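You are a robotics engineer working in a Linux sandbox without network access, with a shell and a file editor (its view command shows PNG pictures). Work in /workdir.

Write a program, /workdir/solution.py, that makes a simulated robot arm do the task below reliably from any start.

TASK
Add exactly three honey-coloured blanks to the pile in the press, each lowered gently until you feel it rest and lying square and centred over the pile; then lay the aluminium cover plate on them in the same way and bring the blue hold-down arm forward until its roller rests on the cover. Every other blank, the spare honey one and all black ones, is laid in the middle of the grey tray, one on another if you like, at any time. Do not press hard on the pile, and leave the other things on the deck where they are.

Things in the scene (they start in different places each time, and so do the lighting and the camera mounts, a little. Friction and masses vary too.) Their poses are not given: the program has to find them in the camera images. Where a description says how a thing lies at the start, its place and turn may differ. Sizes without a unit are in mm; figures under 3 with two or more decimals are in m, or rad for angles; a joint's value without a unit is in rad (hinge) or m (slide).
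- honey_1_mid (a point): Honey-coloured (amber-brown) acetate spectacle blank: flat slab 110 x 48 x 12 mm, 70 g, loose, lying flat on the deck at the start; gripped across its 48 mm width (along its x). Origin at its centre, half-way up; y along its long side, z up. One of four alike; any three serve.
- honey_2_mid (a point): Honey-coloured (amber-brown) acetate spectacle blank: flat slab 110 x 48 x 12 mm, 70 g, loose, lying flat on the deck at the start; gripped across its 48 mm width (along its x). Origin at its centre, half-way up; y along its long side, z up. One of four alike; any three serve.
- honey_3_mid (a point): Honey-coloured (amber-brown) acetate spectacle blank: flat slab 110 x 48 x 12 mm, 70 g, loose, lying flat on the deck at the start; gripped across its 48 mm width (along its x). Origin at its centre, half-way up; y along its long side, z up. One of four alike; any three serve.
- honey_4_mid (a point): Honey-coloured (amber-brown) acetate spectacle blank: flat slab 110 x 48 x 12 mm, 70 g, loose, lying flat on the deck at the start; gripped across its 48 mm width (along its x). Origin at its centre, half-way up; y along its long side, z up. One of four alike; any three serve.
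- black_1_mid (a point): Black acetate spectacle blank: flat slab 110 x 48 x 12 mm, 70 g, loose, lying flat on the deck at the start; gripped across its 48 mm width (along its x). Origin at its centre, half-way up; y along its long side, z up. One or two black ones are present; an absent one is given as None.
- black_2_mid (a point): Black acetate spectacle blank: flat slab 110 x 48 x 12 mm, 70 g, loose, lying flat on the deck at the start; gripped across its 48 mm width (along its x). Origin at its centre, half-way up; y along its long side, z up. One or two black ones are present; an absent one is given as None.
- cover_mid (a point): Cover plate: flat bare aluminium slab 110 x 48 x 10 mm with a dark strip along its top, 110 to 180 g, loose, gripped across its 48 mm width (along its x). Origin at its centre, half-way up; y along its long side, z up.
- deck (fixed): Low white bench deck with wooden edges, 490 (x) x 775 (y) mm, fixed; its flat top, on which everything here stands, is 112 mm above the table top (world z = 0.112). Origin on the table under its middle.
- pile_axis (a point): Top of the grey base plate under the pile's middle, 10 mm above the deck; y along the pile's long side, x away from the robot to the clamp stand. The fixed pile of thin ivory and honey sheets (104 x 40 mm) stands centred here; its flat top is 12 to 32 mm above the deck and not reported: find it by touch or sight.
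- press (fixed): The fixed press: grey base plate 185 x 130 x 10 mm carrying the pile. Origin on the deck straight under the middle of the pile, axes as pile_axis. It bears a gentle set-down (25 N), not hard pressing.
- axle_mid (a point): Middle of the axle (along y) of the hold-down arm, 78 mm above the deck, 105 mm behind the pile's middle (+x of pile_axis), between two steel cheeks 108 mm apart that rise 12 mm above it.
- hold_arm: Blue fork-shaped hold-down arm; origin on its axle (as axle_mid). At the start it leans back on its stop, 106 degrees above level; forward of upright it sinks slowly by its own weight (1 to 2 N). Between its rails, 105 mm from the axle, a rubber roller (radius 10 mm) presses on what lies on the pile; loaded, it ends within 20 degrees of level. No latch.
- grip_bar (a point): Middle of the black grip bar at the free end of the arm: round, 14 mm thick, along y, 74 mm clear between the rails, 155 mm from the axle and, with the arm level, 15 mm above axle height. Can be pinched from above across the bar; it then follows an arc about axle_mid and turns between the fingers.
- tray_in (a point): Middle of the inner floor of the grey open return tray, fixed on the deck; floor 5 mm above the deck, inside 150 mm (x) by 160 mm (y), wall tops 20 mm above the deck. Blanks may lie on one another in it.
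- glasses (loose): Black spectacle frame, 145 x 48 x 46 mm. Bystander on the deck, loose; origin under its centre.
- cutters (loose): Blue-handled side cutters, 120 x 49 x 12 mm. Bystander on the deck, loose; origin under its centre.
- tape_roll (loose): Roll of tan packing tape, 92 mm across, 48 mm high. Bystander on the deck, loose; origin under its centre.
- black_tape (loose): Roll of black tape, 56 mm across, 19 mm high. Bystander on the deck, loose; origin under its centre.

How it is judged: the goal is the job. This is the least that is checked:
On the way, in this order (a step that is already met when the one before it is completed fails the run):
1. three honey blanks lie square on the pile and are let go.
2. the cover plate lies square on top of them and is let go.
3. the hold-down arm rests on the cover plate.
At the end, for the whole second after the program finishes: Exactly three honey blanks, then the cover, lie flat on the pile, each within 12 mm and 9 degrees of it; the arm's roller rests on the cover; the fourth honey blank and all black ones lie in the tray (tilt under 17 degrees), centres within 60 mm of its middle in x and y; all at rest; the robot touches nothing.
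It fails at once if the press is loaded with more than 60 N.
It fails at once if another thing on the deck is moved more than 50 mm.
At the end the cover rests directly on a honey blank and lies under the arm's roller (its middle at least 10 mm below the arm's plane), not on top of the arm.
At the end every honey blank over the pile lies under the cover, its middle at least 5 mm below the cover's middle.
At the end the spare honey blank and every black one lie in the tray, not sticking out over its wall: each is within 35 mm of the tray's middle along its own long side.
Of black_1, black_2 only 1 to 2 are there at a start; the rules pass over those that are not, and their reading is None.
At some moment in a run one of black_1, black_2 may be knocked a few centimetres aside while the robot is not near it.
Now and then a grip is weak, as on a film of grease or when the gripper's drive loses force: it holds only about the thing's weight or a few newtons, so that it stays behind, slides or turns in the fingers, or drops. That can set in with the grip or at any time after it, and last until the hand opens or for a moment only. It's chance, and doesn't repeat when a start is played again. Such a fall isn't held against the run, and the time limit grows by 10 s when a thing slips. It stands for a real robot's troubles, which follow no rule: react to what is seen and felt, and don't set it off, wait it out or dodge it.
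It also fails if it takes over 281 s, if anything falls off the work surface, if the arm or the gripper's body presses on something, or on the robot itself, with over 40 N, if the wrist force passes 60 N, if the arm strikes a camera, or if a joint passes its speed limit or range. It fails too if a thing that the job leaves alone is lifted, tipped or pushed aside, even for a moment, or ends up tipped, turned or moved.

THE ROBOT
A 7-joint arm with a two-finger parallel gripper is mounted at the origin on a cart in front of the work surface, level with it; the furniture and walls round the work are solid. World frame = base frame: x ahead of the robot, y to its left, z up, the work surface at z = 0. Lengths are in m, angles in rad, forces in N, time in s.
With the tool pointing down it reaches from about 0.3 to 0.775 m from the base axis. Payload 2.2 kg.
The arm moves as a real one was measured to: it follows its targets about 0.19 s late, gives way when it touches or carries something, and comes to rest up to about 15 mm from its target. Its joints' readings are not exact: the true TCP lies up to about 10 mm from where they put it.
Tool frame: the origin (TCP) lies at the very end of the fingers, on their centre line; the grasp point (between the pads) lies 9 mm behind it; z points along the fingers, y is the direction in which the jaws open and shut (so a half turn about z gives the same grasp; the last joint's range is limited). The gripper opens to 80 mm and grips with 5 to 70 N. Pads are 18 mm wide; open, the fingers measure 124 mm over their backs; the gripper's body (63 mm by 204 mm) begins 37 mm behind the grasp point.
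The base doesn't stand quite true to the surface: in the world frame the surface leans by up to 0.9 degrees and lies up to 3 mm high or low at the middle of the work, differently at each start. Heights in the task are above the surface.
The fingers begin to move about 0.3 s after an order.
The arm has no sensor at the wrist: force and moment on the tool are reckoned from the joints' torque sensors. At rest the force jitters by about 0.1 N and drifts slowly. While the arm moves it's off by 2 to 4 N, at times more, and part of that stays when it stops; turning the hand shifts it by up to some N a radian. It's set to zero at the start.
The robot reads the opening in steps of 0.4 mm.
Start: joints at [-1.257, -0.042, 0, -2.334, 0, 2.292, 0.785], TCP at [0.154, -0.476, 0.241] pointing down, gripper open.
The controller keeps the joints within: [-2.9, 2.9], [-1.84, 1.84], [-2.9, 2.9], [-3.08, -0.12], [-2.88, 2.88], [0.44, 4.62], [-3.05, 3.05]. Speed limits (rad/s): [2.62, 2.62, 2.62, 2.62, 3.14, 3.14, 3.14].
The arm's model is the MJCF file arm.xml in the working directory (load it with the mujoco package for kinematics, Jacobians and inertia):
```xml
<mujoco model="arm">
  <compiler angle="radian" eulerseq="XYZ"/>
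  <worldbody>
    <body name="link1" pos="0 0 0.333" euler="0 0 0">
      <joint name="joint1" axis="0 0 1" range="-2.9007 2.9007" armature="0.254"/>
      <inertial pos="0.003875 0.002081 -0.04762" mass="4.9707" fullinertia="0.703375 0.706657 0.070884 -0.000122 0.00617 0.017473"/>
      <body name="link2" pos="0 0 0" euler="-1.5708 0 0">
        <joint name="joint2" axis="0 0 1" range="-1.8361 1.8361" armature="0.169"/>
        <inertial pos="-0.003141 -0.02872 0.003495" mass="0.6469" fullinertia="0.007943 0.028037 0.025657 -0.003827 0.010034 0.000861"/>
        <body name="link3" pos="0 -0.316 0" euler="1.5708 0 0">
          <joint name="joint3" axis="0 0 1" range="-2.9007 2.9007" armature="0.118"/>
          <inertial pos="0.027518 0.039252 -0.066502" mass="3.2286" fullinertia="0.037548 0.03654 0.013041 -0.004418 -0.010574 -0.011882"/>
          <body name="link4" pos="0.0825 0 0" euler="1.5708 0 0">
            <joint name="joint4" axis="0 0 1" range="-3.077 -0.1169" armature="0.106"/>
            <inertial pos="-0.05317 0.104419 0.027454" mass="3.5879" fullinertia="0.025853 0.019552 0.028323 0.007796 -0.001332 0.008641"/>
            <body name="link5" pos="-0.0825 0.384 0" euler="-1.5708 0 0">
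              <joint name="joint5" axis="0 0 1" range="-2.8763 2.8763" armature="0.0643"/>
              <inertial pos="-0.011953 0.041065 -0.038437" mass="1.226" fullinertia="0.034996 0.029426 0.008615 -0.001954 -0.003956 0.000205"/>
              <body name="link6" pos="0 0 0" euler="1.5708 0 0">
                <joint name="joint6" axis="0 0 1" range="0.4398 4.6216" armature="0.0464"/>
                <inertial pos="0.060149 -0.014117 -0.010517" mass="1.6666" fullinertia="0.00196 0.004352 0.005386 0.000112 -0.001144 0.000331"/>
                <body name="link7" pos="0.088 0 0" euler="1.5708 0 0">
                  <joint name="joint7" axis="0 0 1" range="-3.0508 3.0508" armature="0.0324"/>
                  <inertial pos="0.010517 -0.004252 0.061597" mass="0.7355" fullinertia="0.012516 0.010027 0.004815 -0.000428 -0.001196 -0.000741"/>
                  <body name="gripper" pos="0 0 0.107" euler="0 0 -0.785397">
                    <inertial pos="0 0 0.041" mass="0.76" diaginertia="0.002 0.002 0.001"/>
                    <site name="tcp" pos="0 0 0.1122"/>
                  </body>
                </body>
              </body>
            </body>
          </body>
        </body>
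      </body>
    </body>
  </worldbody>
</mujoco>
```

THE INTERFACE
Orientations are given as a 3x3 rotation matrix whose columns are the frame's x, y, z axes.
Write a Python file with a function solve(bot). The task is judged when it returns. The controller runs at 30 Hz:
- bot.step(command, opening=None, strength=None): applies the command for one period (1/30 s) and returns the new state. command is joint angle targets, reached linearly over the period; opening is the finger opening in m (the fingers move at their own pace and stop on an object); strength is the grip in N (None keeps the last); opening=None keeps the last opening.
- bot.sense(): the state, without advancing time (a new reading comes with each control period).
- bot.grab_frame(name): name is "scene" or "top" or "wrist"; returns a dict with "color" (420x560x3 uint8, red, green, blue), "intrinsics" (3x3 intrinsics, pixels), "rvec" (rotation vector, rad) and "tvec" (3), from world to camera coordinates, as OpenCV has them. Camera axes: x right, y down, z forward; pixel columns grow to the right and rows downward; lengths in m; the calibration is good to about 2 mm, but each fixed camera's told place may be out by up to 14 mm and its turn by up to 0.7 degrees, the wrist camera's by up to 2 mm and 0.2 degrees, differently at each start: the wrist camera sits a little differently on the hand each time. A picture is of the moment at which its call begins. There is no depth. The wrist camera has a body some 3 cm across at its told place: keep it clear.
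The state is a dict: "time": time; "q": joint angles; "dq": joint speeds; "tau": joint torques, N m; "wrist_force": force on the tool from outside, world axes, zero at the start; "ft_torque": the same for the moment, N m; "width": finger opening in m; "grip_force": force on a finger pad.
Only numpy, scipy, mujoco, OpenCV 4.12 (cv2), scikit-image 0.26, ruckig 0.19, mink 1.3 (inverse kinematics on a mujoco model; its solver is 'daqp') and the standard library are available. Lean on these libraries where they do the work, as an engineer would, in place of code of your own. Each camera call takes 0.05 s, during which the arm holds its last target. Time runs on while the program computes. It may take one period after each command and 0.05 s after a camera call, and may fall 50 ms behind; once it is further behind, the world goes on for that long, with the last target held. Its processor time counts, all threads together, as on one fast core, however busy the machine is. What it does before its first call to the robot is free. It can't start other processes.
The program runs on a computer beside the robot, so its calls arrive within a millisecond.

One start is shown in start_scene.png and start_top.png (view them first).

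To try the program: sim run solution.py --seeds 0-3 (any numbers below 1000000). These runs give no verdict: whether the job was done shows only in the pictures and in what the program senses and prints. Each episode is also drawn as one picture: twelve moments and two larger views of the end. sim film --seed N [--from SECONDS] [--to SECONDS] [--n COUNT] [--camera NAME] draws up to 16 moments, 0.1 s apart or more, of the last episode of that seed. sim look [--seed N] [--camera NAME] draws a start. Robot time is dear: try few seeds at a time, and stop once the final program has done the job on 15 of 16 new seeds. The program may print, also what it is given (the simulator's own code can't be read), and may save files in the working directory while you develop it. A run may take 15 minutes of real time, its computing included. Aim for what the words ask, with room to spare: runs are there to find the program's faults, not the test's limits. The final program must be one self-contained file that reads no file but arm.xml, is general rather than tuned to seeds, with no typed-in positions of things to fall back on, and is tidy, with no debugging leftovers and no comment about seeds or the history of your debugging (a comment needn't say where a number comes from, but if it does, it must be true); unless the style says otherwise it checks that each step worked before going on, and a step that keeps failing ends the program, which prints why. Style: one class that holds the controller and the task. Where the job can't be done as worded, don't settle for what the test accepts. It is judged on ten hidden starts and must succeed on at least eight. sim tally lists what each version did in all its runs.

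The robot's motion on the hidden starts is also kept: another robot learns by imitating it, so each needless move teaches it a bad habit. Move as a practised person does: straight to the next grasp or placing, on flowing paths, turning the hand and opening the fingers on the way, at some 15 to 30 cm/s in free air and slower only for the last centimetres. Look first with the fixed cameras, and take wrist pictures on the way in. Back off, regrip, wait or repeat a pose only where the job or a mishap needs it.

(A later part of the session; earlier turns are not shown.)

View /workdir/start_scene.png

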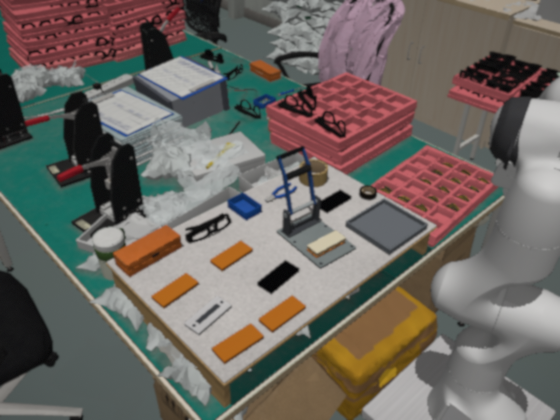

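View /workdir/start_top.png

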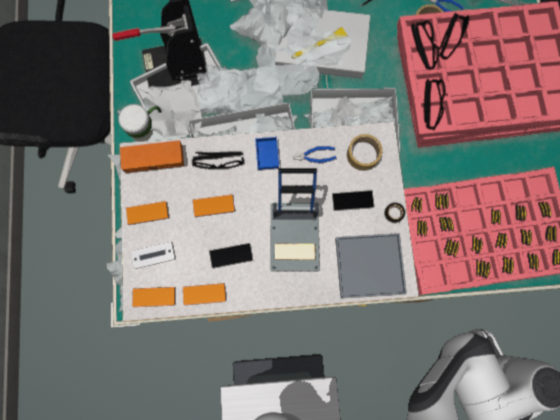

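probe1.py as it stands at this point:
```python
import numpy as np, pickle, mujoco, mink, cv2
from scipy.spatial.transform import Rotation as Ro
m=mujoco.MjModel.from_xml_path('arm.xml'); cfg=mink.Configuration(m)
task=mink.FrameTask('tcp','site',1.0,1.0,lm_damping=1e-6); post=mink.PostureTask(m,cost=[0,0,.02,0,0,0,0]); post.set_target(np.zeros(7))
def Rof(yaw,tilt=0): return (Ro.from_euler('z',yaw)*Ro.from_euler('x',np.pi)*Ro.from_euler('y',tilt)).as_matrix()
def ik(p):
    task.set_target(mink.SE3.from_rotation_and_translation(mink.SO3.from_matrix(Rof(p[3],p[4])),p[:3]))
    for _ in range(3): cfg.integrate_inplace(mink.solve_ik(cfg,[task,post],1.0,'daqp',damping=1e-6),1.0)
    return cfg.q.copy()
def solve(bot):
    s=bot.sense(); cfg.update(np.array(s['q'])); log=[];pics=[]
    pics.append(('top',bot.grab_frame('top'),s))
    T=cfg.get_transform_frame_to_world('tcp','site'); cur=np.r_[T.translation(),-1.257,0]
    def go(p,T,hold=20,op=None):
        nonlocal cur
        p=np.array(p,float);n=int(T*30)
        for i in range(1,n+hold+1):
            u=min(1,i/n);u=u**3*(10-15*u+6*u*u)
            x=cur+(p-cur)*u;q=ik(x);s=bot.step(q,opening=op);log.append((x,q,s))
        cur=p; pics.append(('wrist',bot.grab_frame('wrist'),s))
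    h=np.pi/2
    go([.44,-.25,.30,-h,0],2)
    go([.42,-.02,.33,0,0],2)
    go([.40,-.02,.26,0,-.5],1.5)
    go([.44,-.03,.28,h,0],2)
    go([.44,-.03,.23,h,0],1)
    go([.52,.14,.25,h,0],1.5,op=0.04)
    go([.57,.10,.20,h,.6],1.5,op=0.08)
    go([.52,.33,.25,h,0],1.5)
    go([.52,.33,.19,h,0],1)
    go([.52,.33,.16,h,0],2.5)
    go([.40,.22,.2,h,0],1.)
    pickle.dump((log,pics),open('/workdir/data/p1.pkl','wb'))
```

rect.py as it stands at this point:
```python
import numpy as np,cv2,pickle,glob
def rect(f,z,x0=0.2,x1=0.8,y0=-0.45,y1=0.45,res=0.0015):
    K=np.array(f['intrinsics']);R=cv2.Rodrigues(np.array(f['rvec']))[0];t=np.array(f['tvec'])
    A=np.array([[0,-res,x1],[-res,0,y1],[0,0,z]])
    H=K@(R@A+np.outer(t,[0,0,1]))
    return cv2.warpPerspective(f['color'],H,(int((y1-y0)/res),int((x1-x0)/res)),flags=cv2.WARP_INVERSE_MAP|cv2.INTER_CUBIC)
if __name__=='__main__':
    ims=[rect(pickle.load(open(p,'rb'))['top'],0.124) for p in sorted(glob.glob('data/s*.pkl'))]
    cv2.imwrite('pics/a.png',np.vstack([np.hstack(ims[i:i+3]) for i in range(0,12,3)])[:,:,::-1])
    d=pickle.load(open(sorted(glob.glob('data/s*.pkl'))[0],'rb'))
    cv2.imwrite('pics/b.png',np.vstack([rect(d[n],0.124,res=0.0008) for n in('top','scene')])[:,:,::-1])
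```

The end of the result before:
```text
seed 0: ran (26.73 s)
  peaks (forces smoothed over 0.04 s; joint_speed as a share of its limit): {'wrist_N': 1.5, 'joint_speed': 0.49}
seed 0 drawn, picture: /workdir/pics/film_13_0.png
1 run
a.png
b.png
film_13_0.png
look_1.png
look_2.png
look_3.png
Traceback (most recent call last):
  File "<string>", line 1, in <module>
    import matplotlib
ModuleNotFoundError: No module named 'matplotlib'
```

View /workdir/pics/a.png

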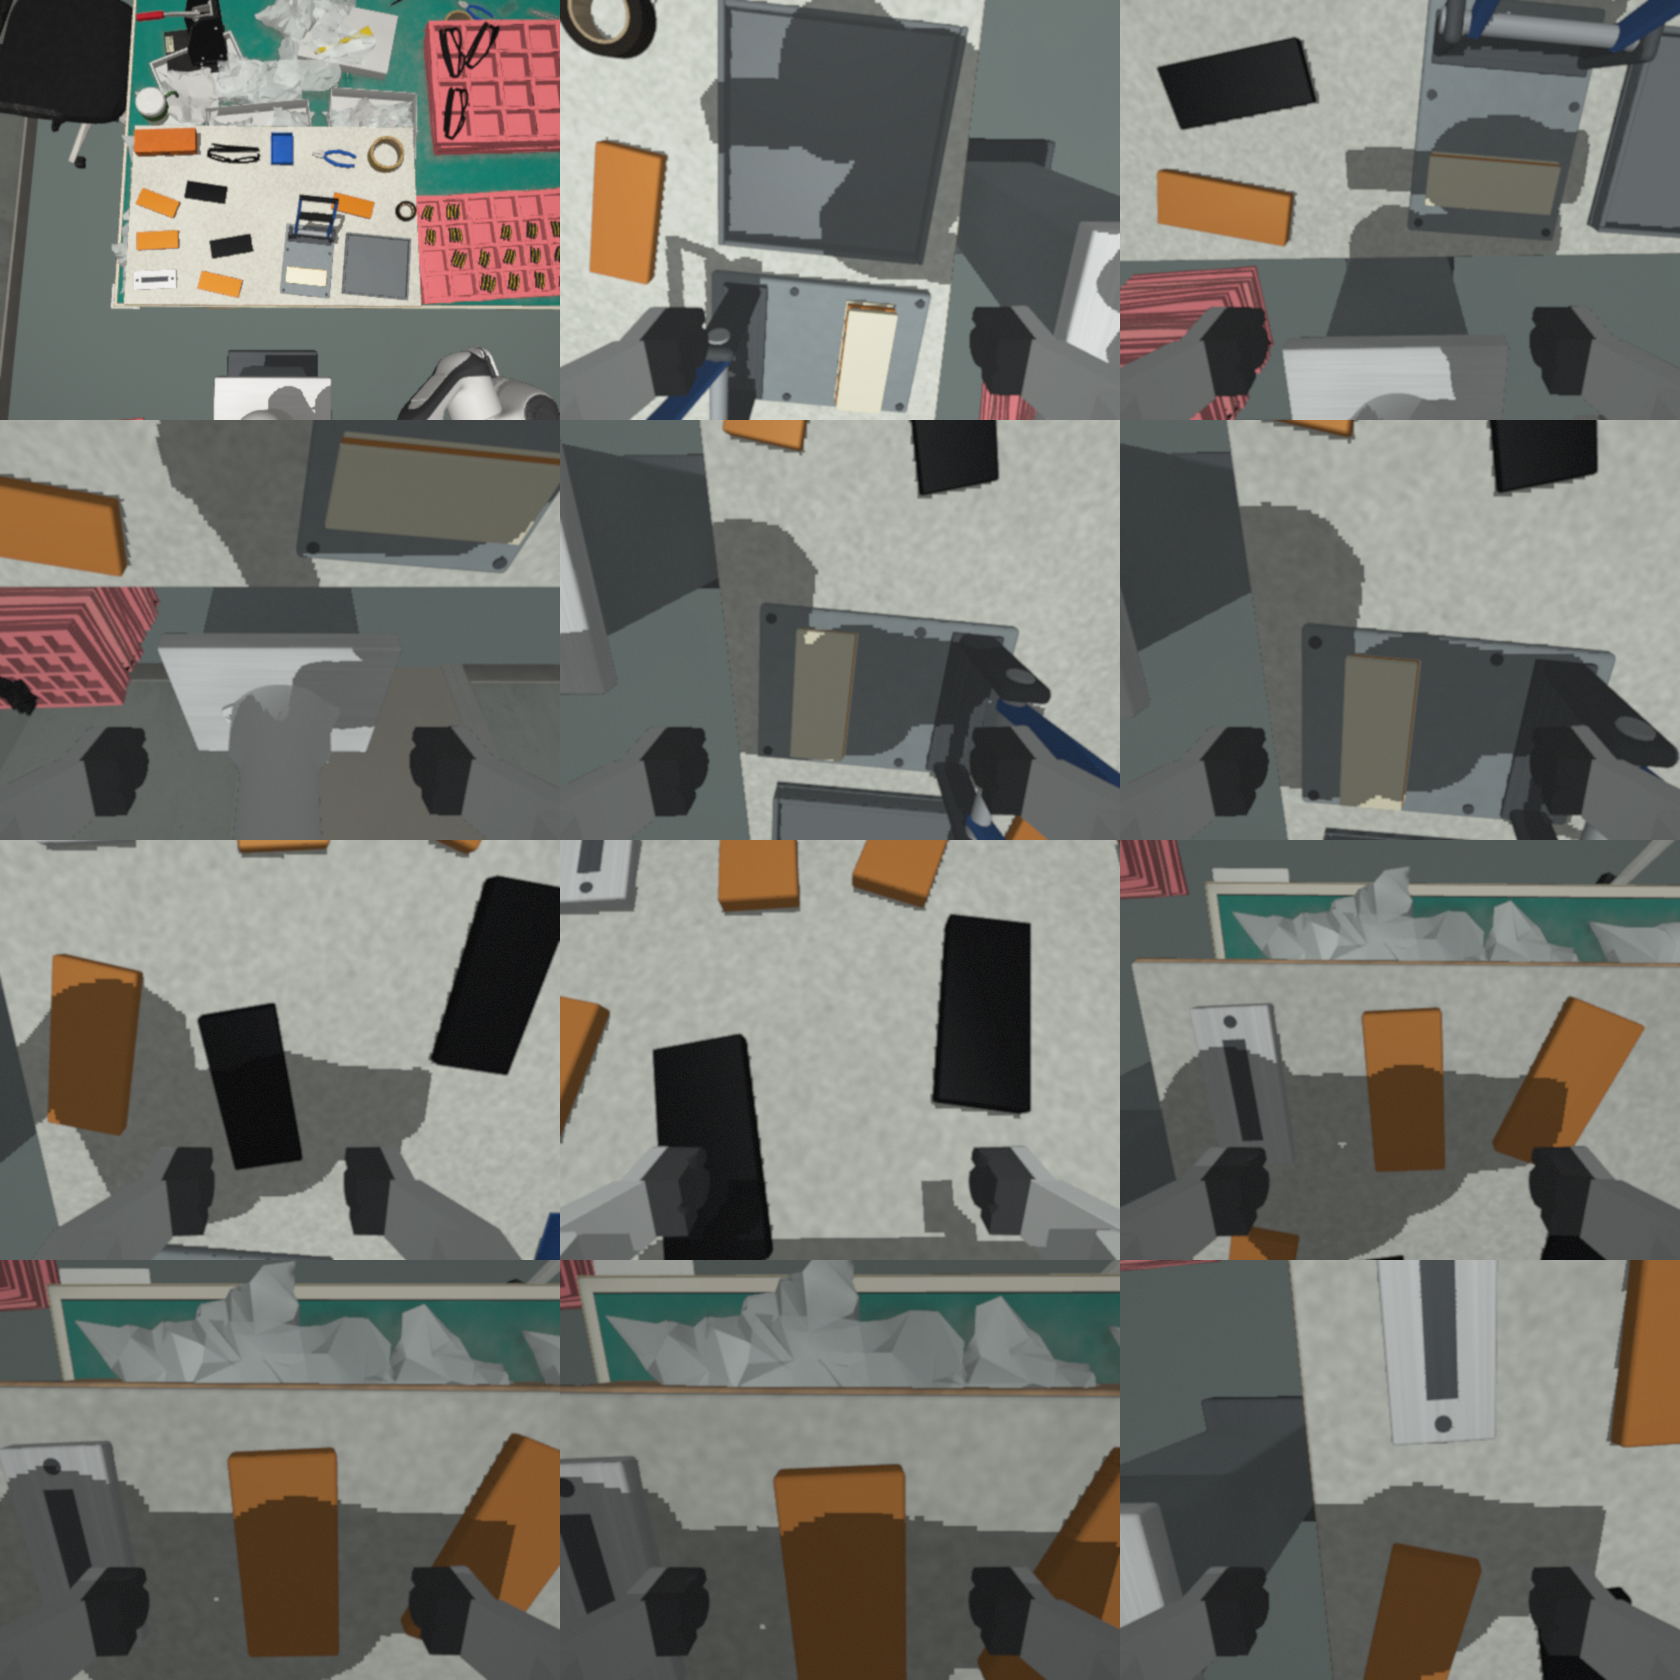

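```bash
cd /workdir; cat > plot.py <<'E'
import numpy as np,cv2
def plot(rows,path,t=None,W=1600,H=220):
    out=[]
    for name,Y in rows:
        Y=np.asarray(Y,float); Y=Y.reshape(len(Y),-1); im=np.full((H,W,3),255,np.uint8)
        tt=np.arange(len(Y))/30 if t is None else np.asarray(t)
        lo,hi=np.nanmin(Y),np.nanmax(Y); hi+=1e-9
        X=lambda v:(60+(v-tt[0])/(tt[-1]-tt[0])*(W-70)); Z=lambda v:H-15-(v-lo)/(hi-lo)*(H-30)
        st=1 if tt[-1]-tt[0]<35 else 5
        for s in np.arange(np.ceil(tt[0]),tt[-1],st):
            cv2.line(im,(int(X(s)),0),(int(X(s)),H),(225,)*3); cv2.putText(im,'%d'%s,(int(X(s)),H-2),0,.35,(0,0,0))
        for v in np.linspace(lo,hi,5):
            cv2.line(im,(60,int(Z(v))),(W,int(Z(v))),(225,)*3); cv2.putText(im,'%.3g'%v,(0,int(Z(v))),0,.4,(0,0,0))
        if lo<0<hi: cv2.line(im,(60,int(Z(0))),(W,int(Z(0))),(130,)*3)
        for k,c in zip(range(Y.shape[1]),[(0,0,255),(0,160,0),(255,0,0),(0,160,200),(200,0,200),(160,160,0),(0,0,0)]):
            cv2.polylines(im,[np.c_[X(tt),Z(Y[:,k])].astype(np.int32)],False,c,1,cv2.LINE_AA)
        cv2.putText(im,name,(70,14),0,.5,(0,0,0)); out.append(im)
    cv2.imwrite(path,np.vstack(out))
E
cat > an1.py <<'E'
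import pickle,cv2,numpy as np,mujoco
from plot import plot
np.set_printoptions(precision=4,suppress=True,linewidth=150)
log,pics=pickle.load(open('data/p1.pkl','rb'))
m=mujoco.MjModel.from_xml_path('arm.xml');d=mujoco.MjData(m)
def fk(q):
    d.qpos[:]=q;mujoco.mj_forward(m,d);return d.site_xpos[0].copy(),d.site_xmat[0].reshape(3,3).copy(),d.qfrc_bias.copy()
t=np.array([l[2]['time'] for l in log]);X=np.array([l[0] for l in log]);C=np.array([l[1] for l in log]);Q=np.array([l[2]['q'] for l in log]);DQ=np.array([l[2]['dq'] for l in log])
F=np.array([l[2]['wrist_force'] for l in log]);TAU=np.array([l[2]['tau'] for l in log])
P=np.array([fk(q)[0] for q in Q]);G=np.array([fk(q)[2] for q in Q])
Xl=np.array([np.interp(t-.19,t,X[:,k]) for k in range(3)]).T
Cl=np.array([np.interp(t-.19,t,C[:,k]) for k in range(7)]).T
plot([('pos',np.c_[X[:,:3],P]),('err vs lagged mm',(P-Xl)*1e3),('qerr lagged',Q-Cl),('dq',DQ),('F',F),('tau-g',TAU-G),('w',[l[2]['width'] for l in log])],'pics/a.png',t)
for j in range(7):
    A=np.c_[DQ[:,j],np.tanh(DQ[:,j]/.01),np.gradient(DQ[:,j],t),np.ones(len(t))];ok=abs(DQ[:,j])>.02
    if ok.sum()>10:
        c=np.linalg.lstsq(A[ok],(C-Q)[ok,j],rcond=None)[0];print(j,c,np.std(A[ok]@c-(C-Q)[ok,j]))
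for n,f,s in pics[1:4]:
    p,R,_=fk(s['q']);Rc=cv2.Rodrigues(f['rvec'])[0];print(R.T@(-Rc.T@f['tvec']-p),(R.T@Rc.T).ravel())
cv2.imwrite('pics/b.png',np.vstack([np.hstack([cv2.resize((255*(pics[i][1]['color']/255.)**.6).astype(np.uint8),None,fx=1.7,fy=1.7,interpolation=cv2.INTER_CUBIC) for i in r]) for r in((1,2),(4,5))])[:,:,::-1])
E
python an1.py
```

View /workdir/pics/a.png

View /workdir/pics/b.png

View /workdir/pics/film_13_0.png

```text
0 [0.1659 0.011  0.0179 0.0041] 0.0025595192605061376
1 [ 0.2168  0.0165  0.0289 -0.0078] 0.007710499620666588
2 [ 0.161  -0.0036  0.0148 -0.0059] 0.0015952564882091066
3 [0.2405 0.017  0.0232 0.0075] 0.009178704837651113
4 [0.1796 0.0172 0.0124 0.0006] 0.0032569548756547105
5 [ 0.19    0.0224  0.0113 -0.0048] 0.007217971550768911
6 [ 0.1907  0.0147  0.0142 -0.0043] 0.00786689435473429
[ 0.0671  0.0024 -0.0923] [-0.0014 -0.9503 -0.3112  1.     -0.0015 -0.0001 -0.0004 -0.3112  0.9503]
[ 0.0671  0.0024 -0.0923] [-0.0014 -0.9503 -0.3113  1.     -0.0015 -0.     -0.0004 -0.3113  0.9503]
[ 0.0671  0.0024 -0.0923] [-0.0014 -0.9503 -0.3113  1.     -0.0015 -0.     -0.0004 -0.3113  0.9503]
```

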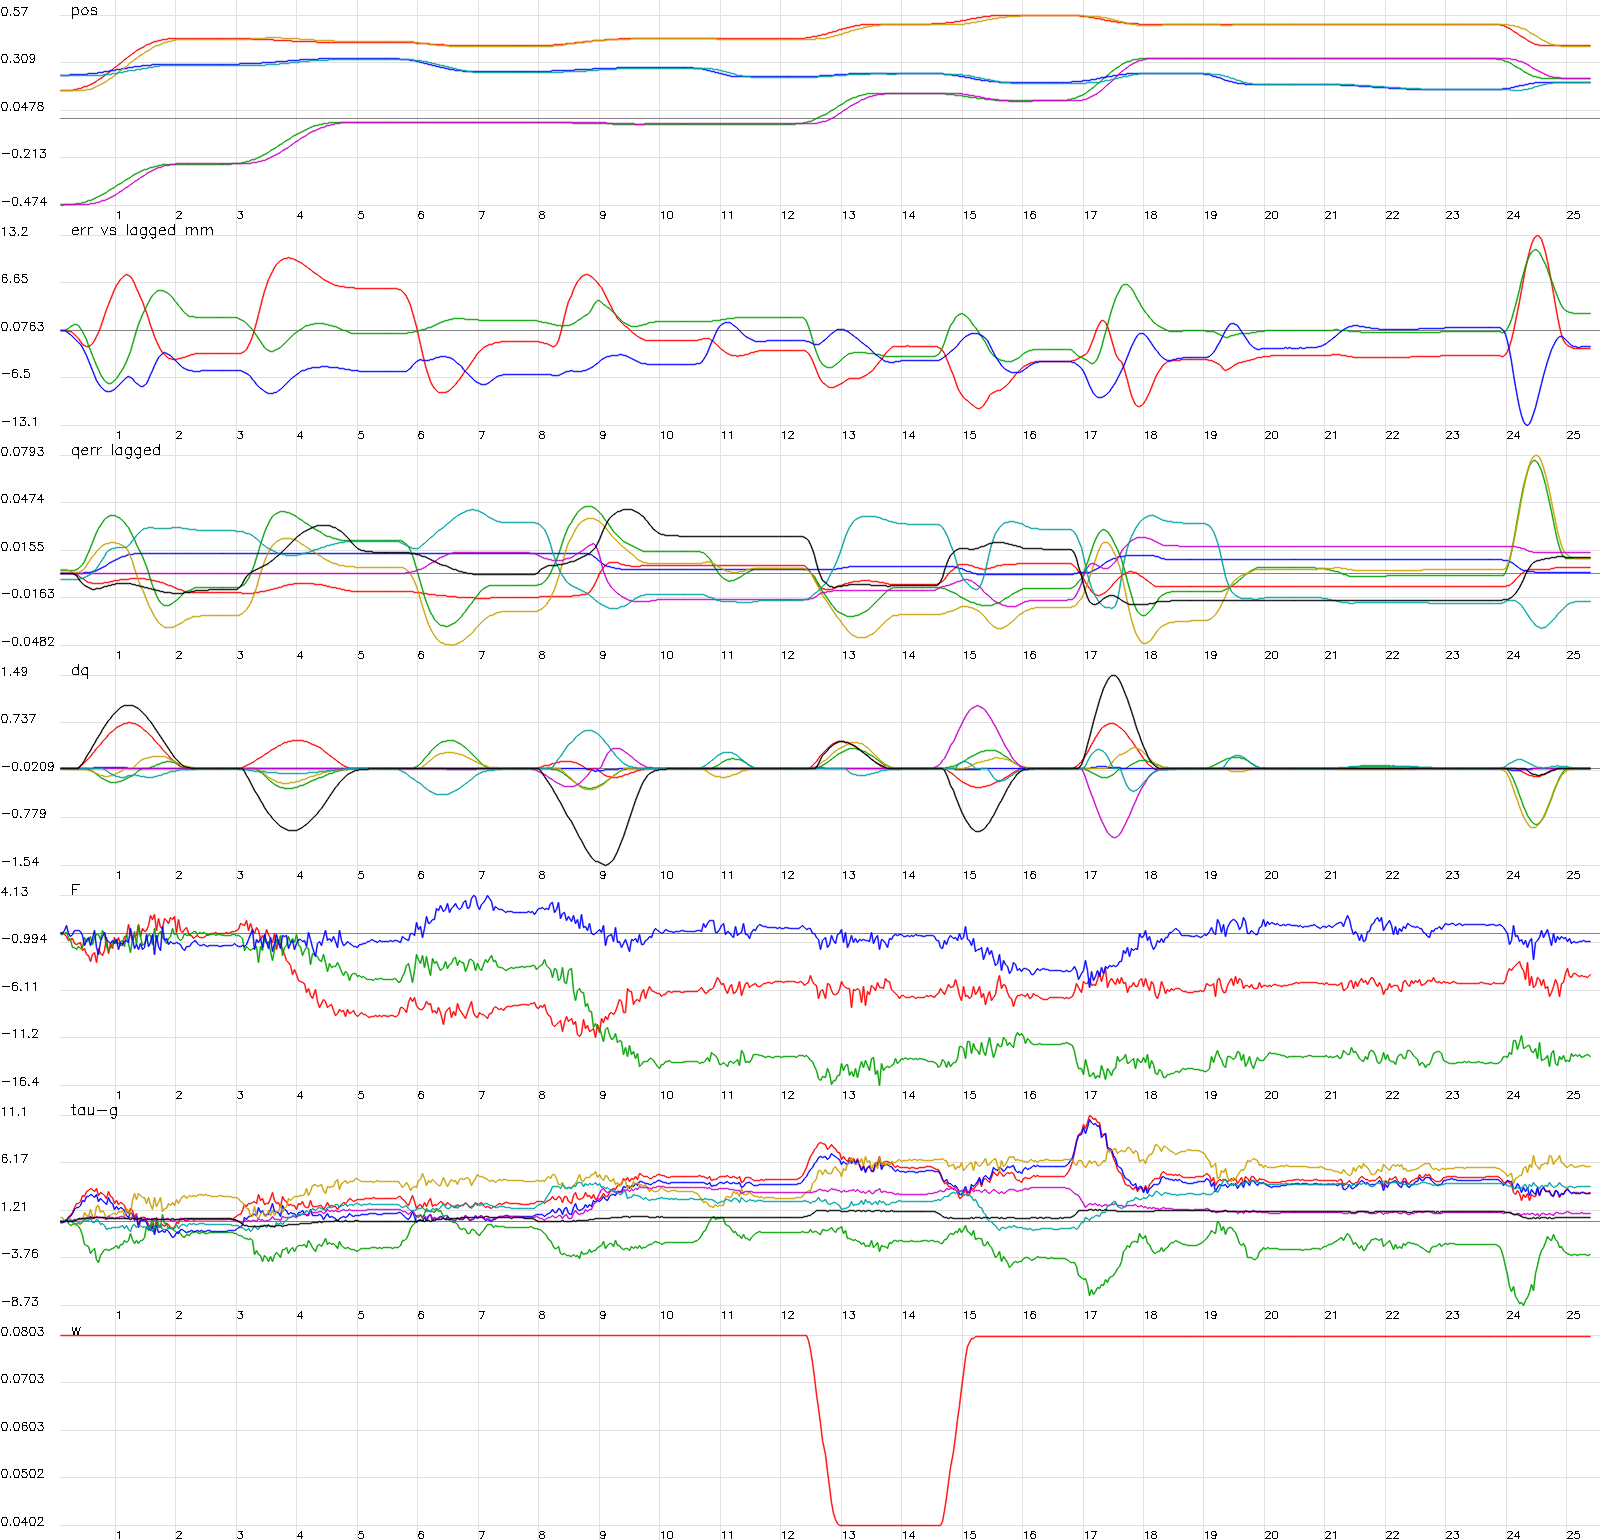

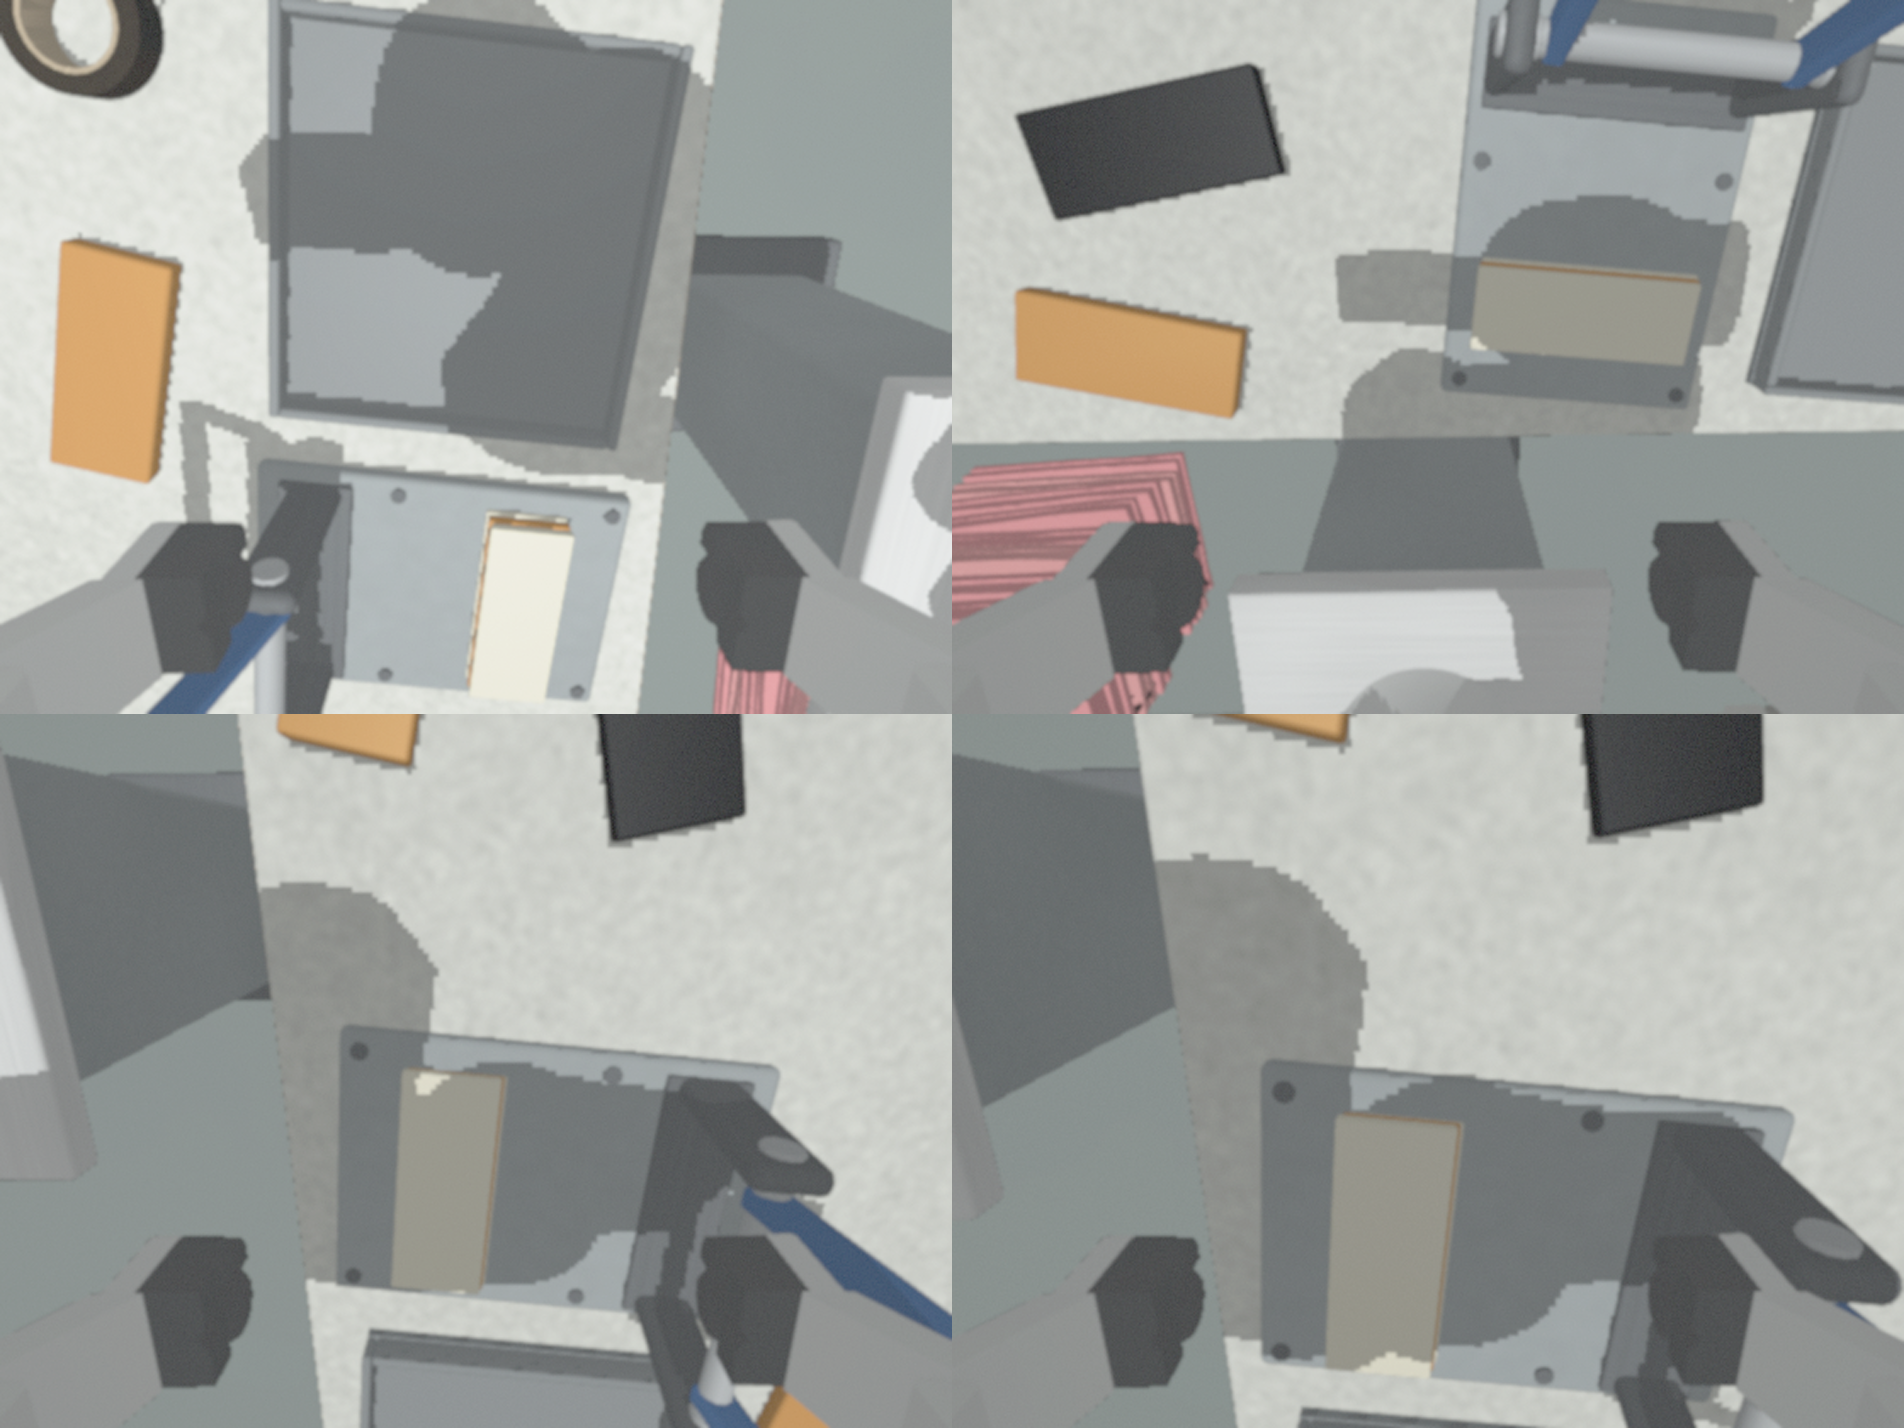

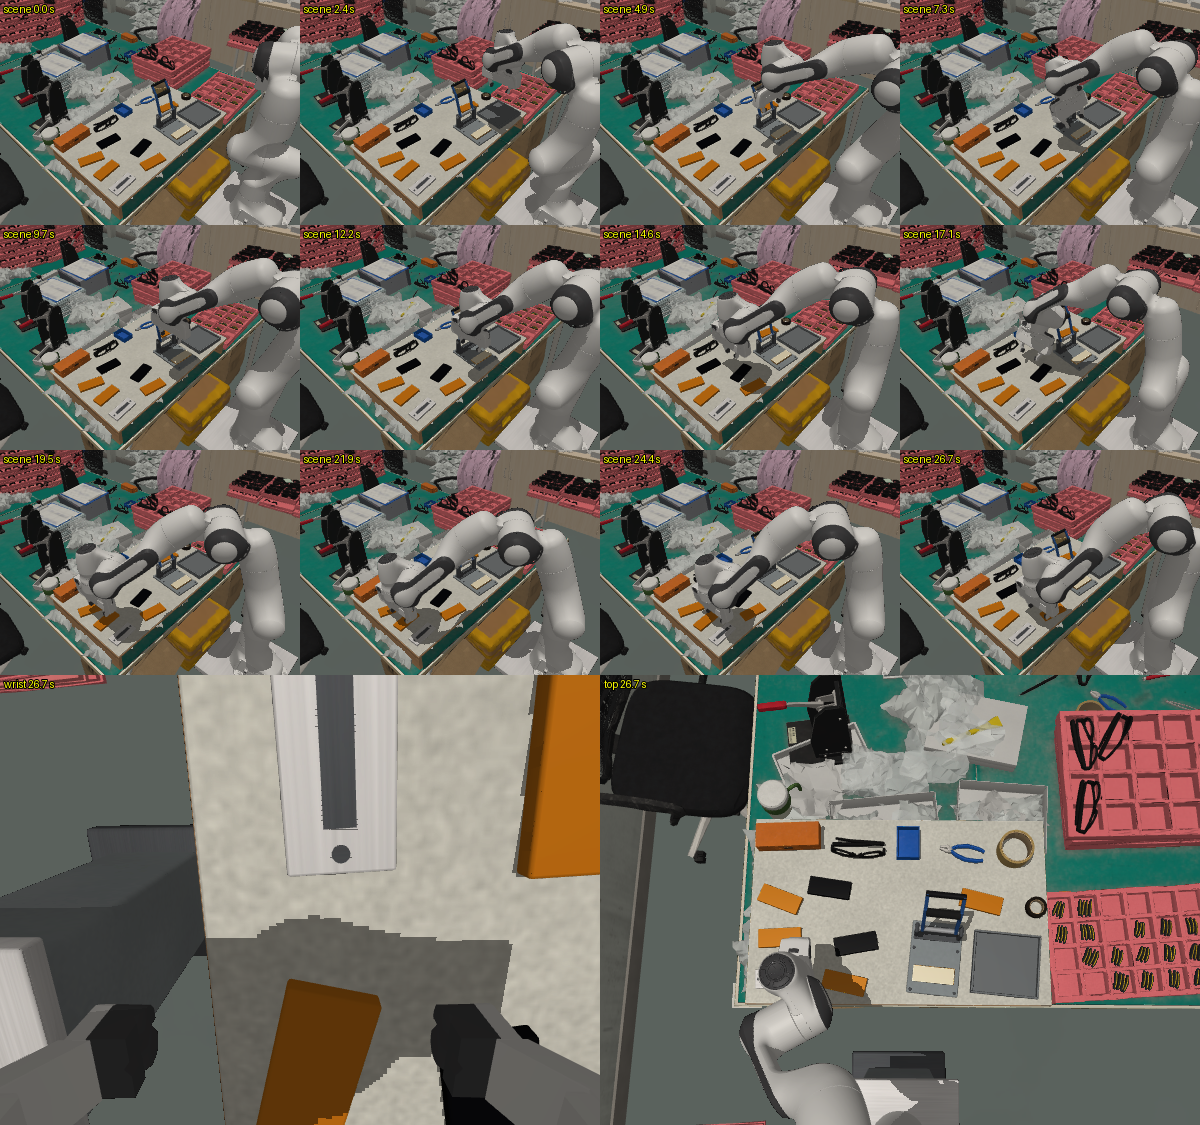

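```bash
cd /workdir; cat > an2.py <<'E'
import pickle,cv2,numpy as np,glob
from rect import rect
log,pics=pickle.load(open('data/p1.pkl','rb'))
def grid(im,x1,y1,res):
    im=(255*(im/255.)**.7).astype(np.uint8)
    for k in range(0,im.shape[0],int(.01/res)):
        cv2.line(im,(0,k),(8,k),(255,0,0));cv2.putText(im,'%d'%round((x1-k*res)*1e3),(10,k+3),0,.35,(255,0,0))
    for k in range(0,im.shape[1],int(.02/res)):
        cv2.line(im,(k,0),(k,8),(255,0,0));cv2.putText(im,'%d'%round((y1-k*res)*1e3),(k-8,20),0,.35,(255,0,0))
    return im
a=grid(rect(pics[5][1],.122,.35,.6,-.13,.07,.00025),.6,.07,.00025)
b=grid(rect(pics[8][1],.122,.33,.58,.25,.45,.00025),.58,.45,.00025)
cv2.imwrite('pics/a.png',np.hstack([a,b])[:,:,::-1])
im=pics[8][1]['color'];print(im[200,235:250],im[280,250:262]); im=pics[6][1]['color'];print(im[200,198:212],im[280,218:230])
for p in sorted(glob.glob('data/s*.pkl')):
    r=rect(pickle.load(open(p,'rb'))['top'],.124)
    print(np.median(r[100:280,50:500].reshape(-1,3),0), r[240,500], np.percentile(r[80:290,50:250].max(2),[1,2]))
E
python an2.py
```

View /workdir/pics/a.png

```text
Traceback (most recent call last):
  File "/workdir/an2.py", line 13, in <module>
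    cv2.imwrite('pics/a.png',np.hstack([a,b])[:,:,::-1])
                             ~~~~~~~~~^^^^^^^
ValueError: all the input array dimensions except for the concatenation axis must match exactly, but along dimension 0, the array at index 0 has size 1000 and the array at index 1 has size 999
```

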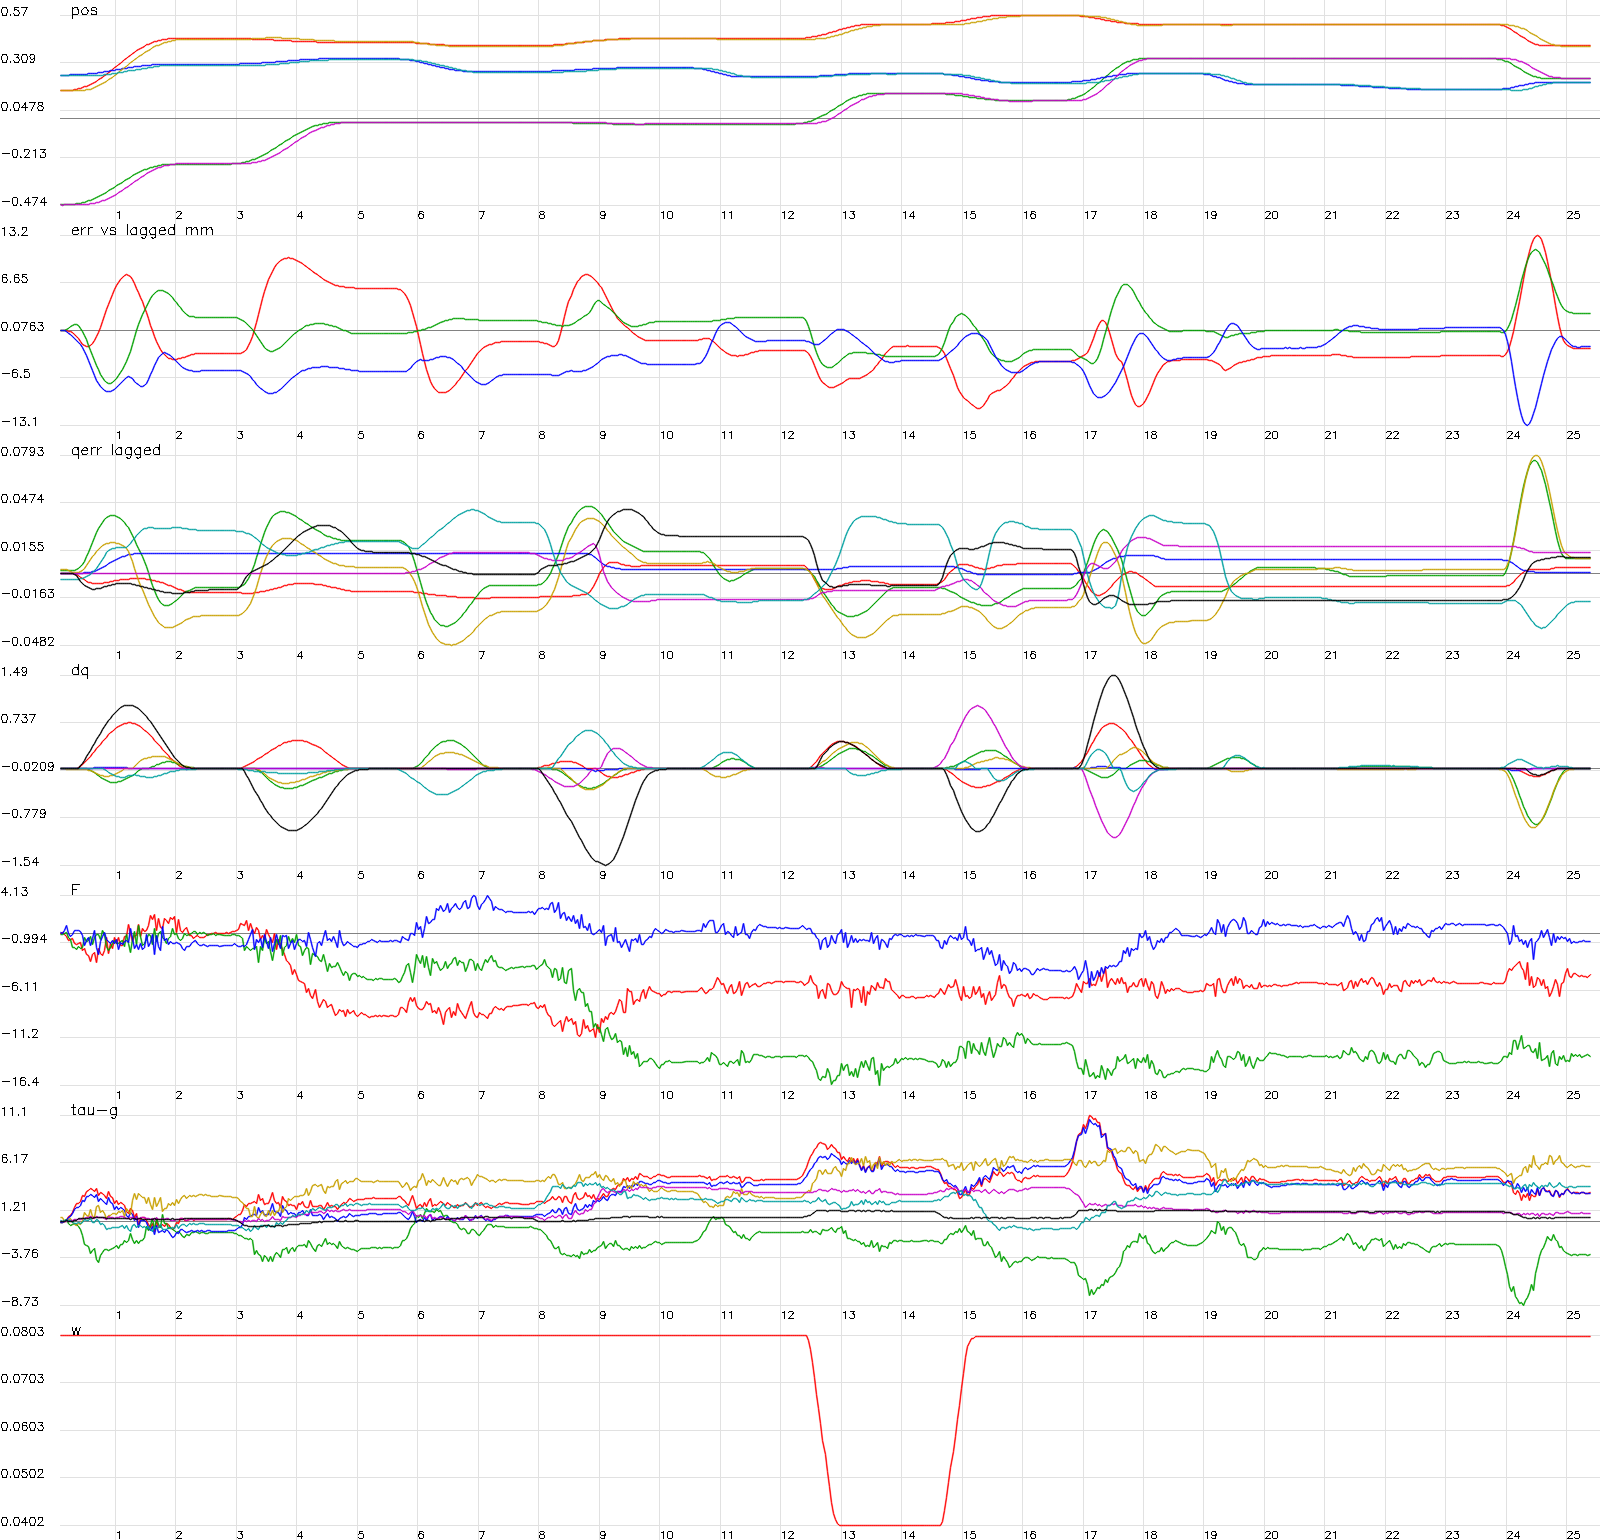

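```bash
cd /workdir; sed -i 's/int((y1-y0)\/res),int((x1-x0)\/res)/round((y1-y0)\/res),round((x1-x0)\/res)/' rect.py; python an2.py
```

View /workdir/pics/a.png

```text
[[153 156 149]
 [151 155 148]
 [149 151 145]
 [149 152 145]
 [149 153 145]
 [149 153 146]
 [149 153 146]
 [147 148 139]
 [135 123 109]
 [133  99  71]
 [141  95  50]
 [149  97  49]
 [152  99  50]
 [153 101  51]
 [152  99  50]] [[81 72 62]
 [78 57 39]
 [80 55 29]
 [83 57 31]
 [79 51 22]
 [80 52 24]
 [82 55 29]
 [81 55 27]
 [82 56 30]
 [81 54 27]
 [82 55 30]
 [80 53 25]]
[[174 178 170]
 [174 179 170]
 [167 171 162]
 [141 144 137]
 [ 94  96  92]
 [ 48  51  50]
 [ 25  23  24]
 [ 21  23  24]
 [ 12  17  15]
 [ 20  19  20]
 [ 21  23  21]
 [ 24  24  25]
 [ 22  21  22]
 [ 19  20  20]] [[96 99 94]
 [96 99 95]
 [94 96 92]
 [84 86 81]
 [62 63 61]
 [33 35 33]
 [17 13 15]
 [15 18 16]
 [14 17 16]
 [17 15 16]
 [10 10  9]
 [13 14 14]]
[229. 230. 220.] [122 121 120] [32. 34.]
[228. 224. 207.] [61 61 61] [13. 14.]
[220. 215. 206.] [161 159 164] [41. 44.]
[218. 213. 199.] [119 123 124] [30. 32.]
[217. 220. 223.] [139 139 144] [21. 22.]
[219. 194. 198.] [221 224 230] [36. 38.]
[201. 200. 204.] [139 143 149] [50. 54.]
[201. 202. 203.] [112 118 118] [28. 30.]
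[214. 220. 221.] [161 161 155] [49. 50.]
[218. 208. 195.] [151 145 146] [62. 63.]
[226. 226. 214.] [164 162 160] [42. 44.]
[209. 196. 182.] [145 145 133] [13. 14.]
```

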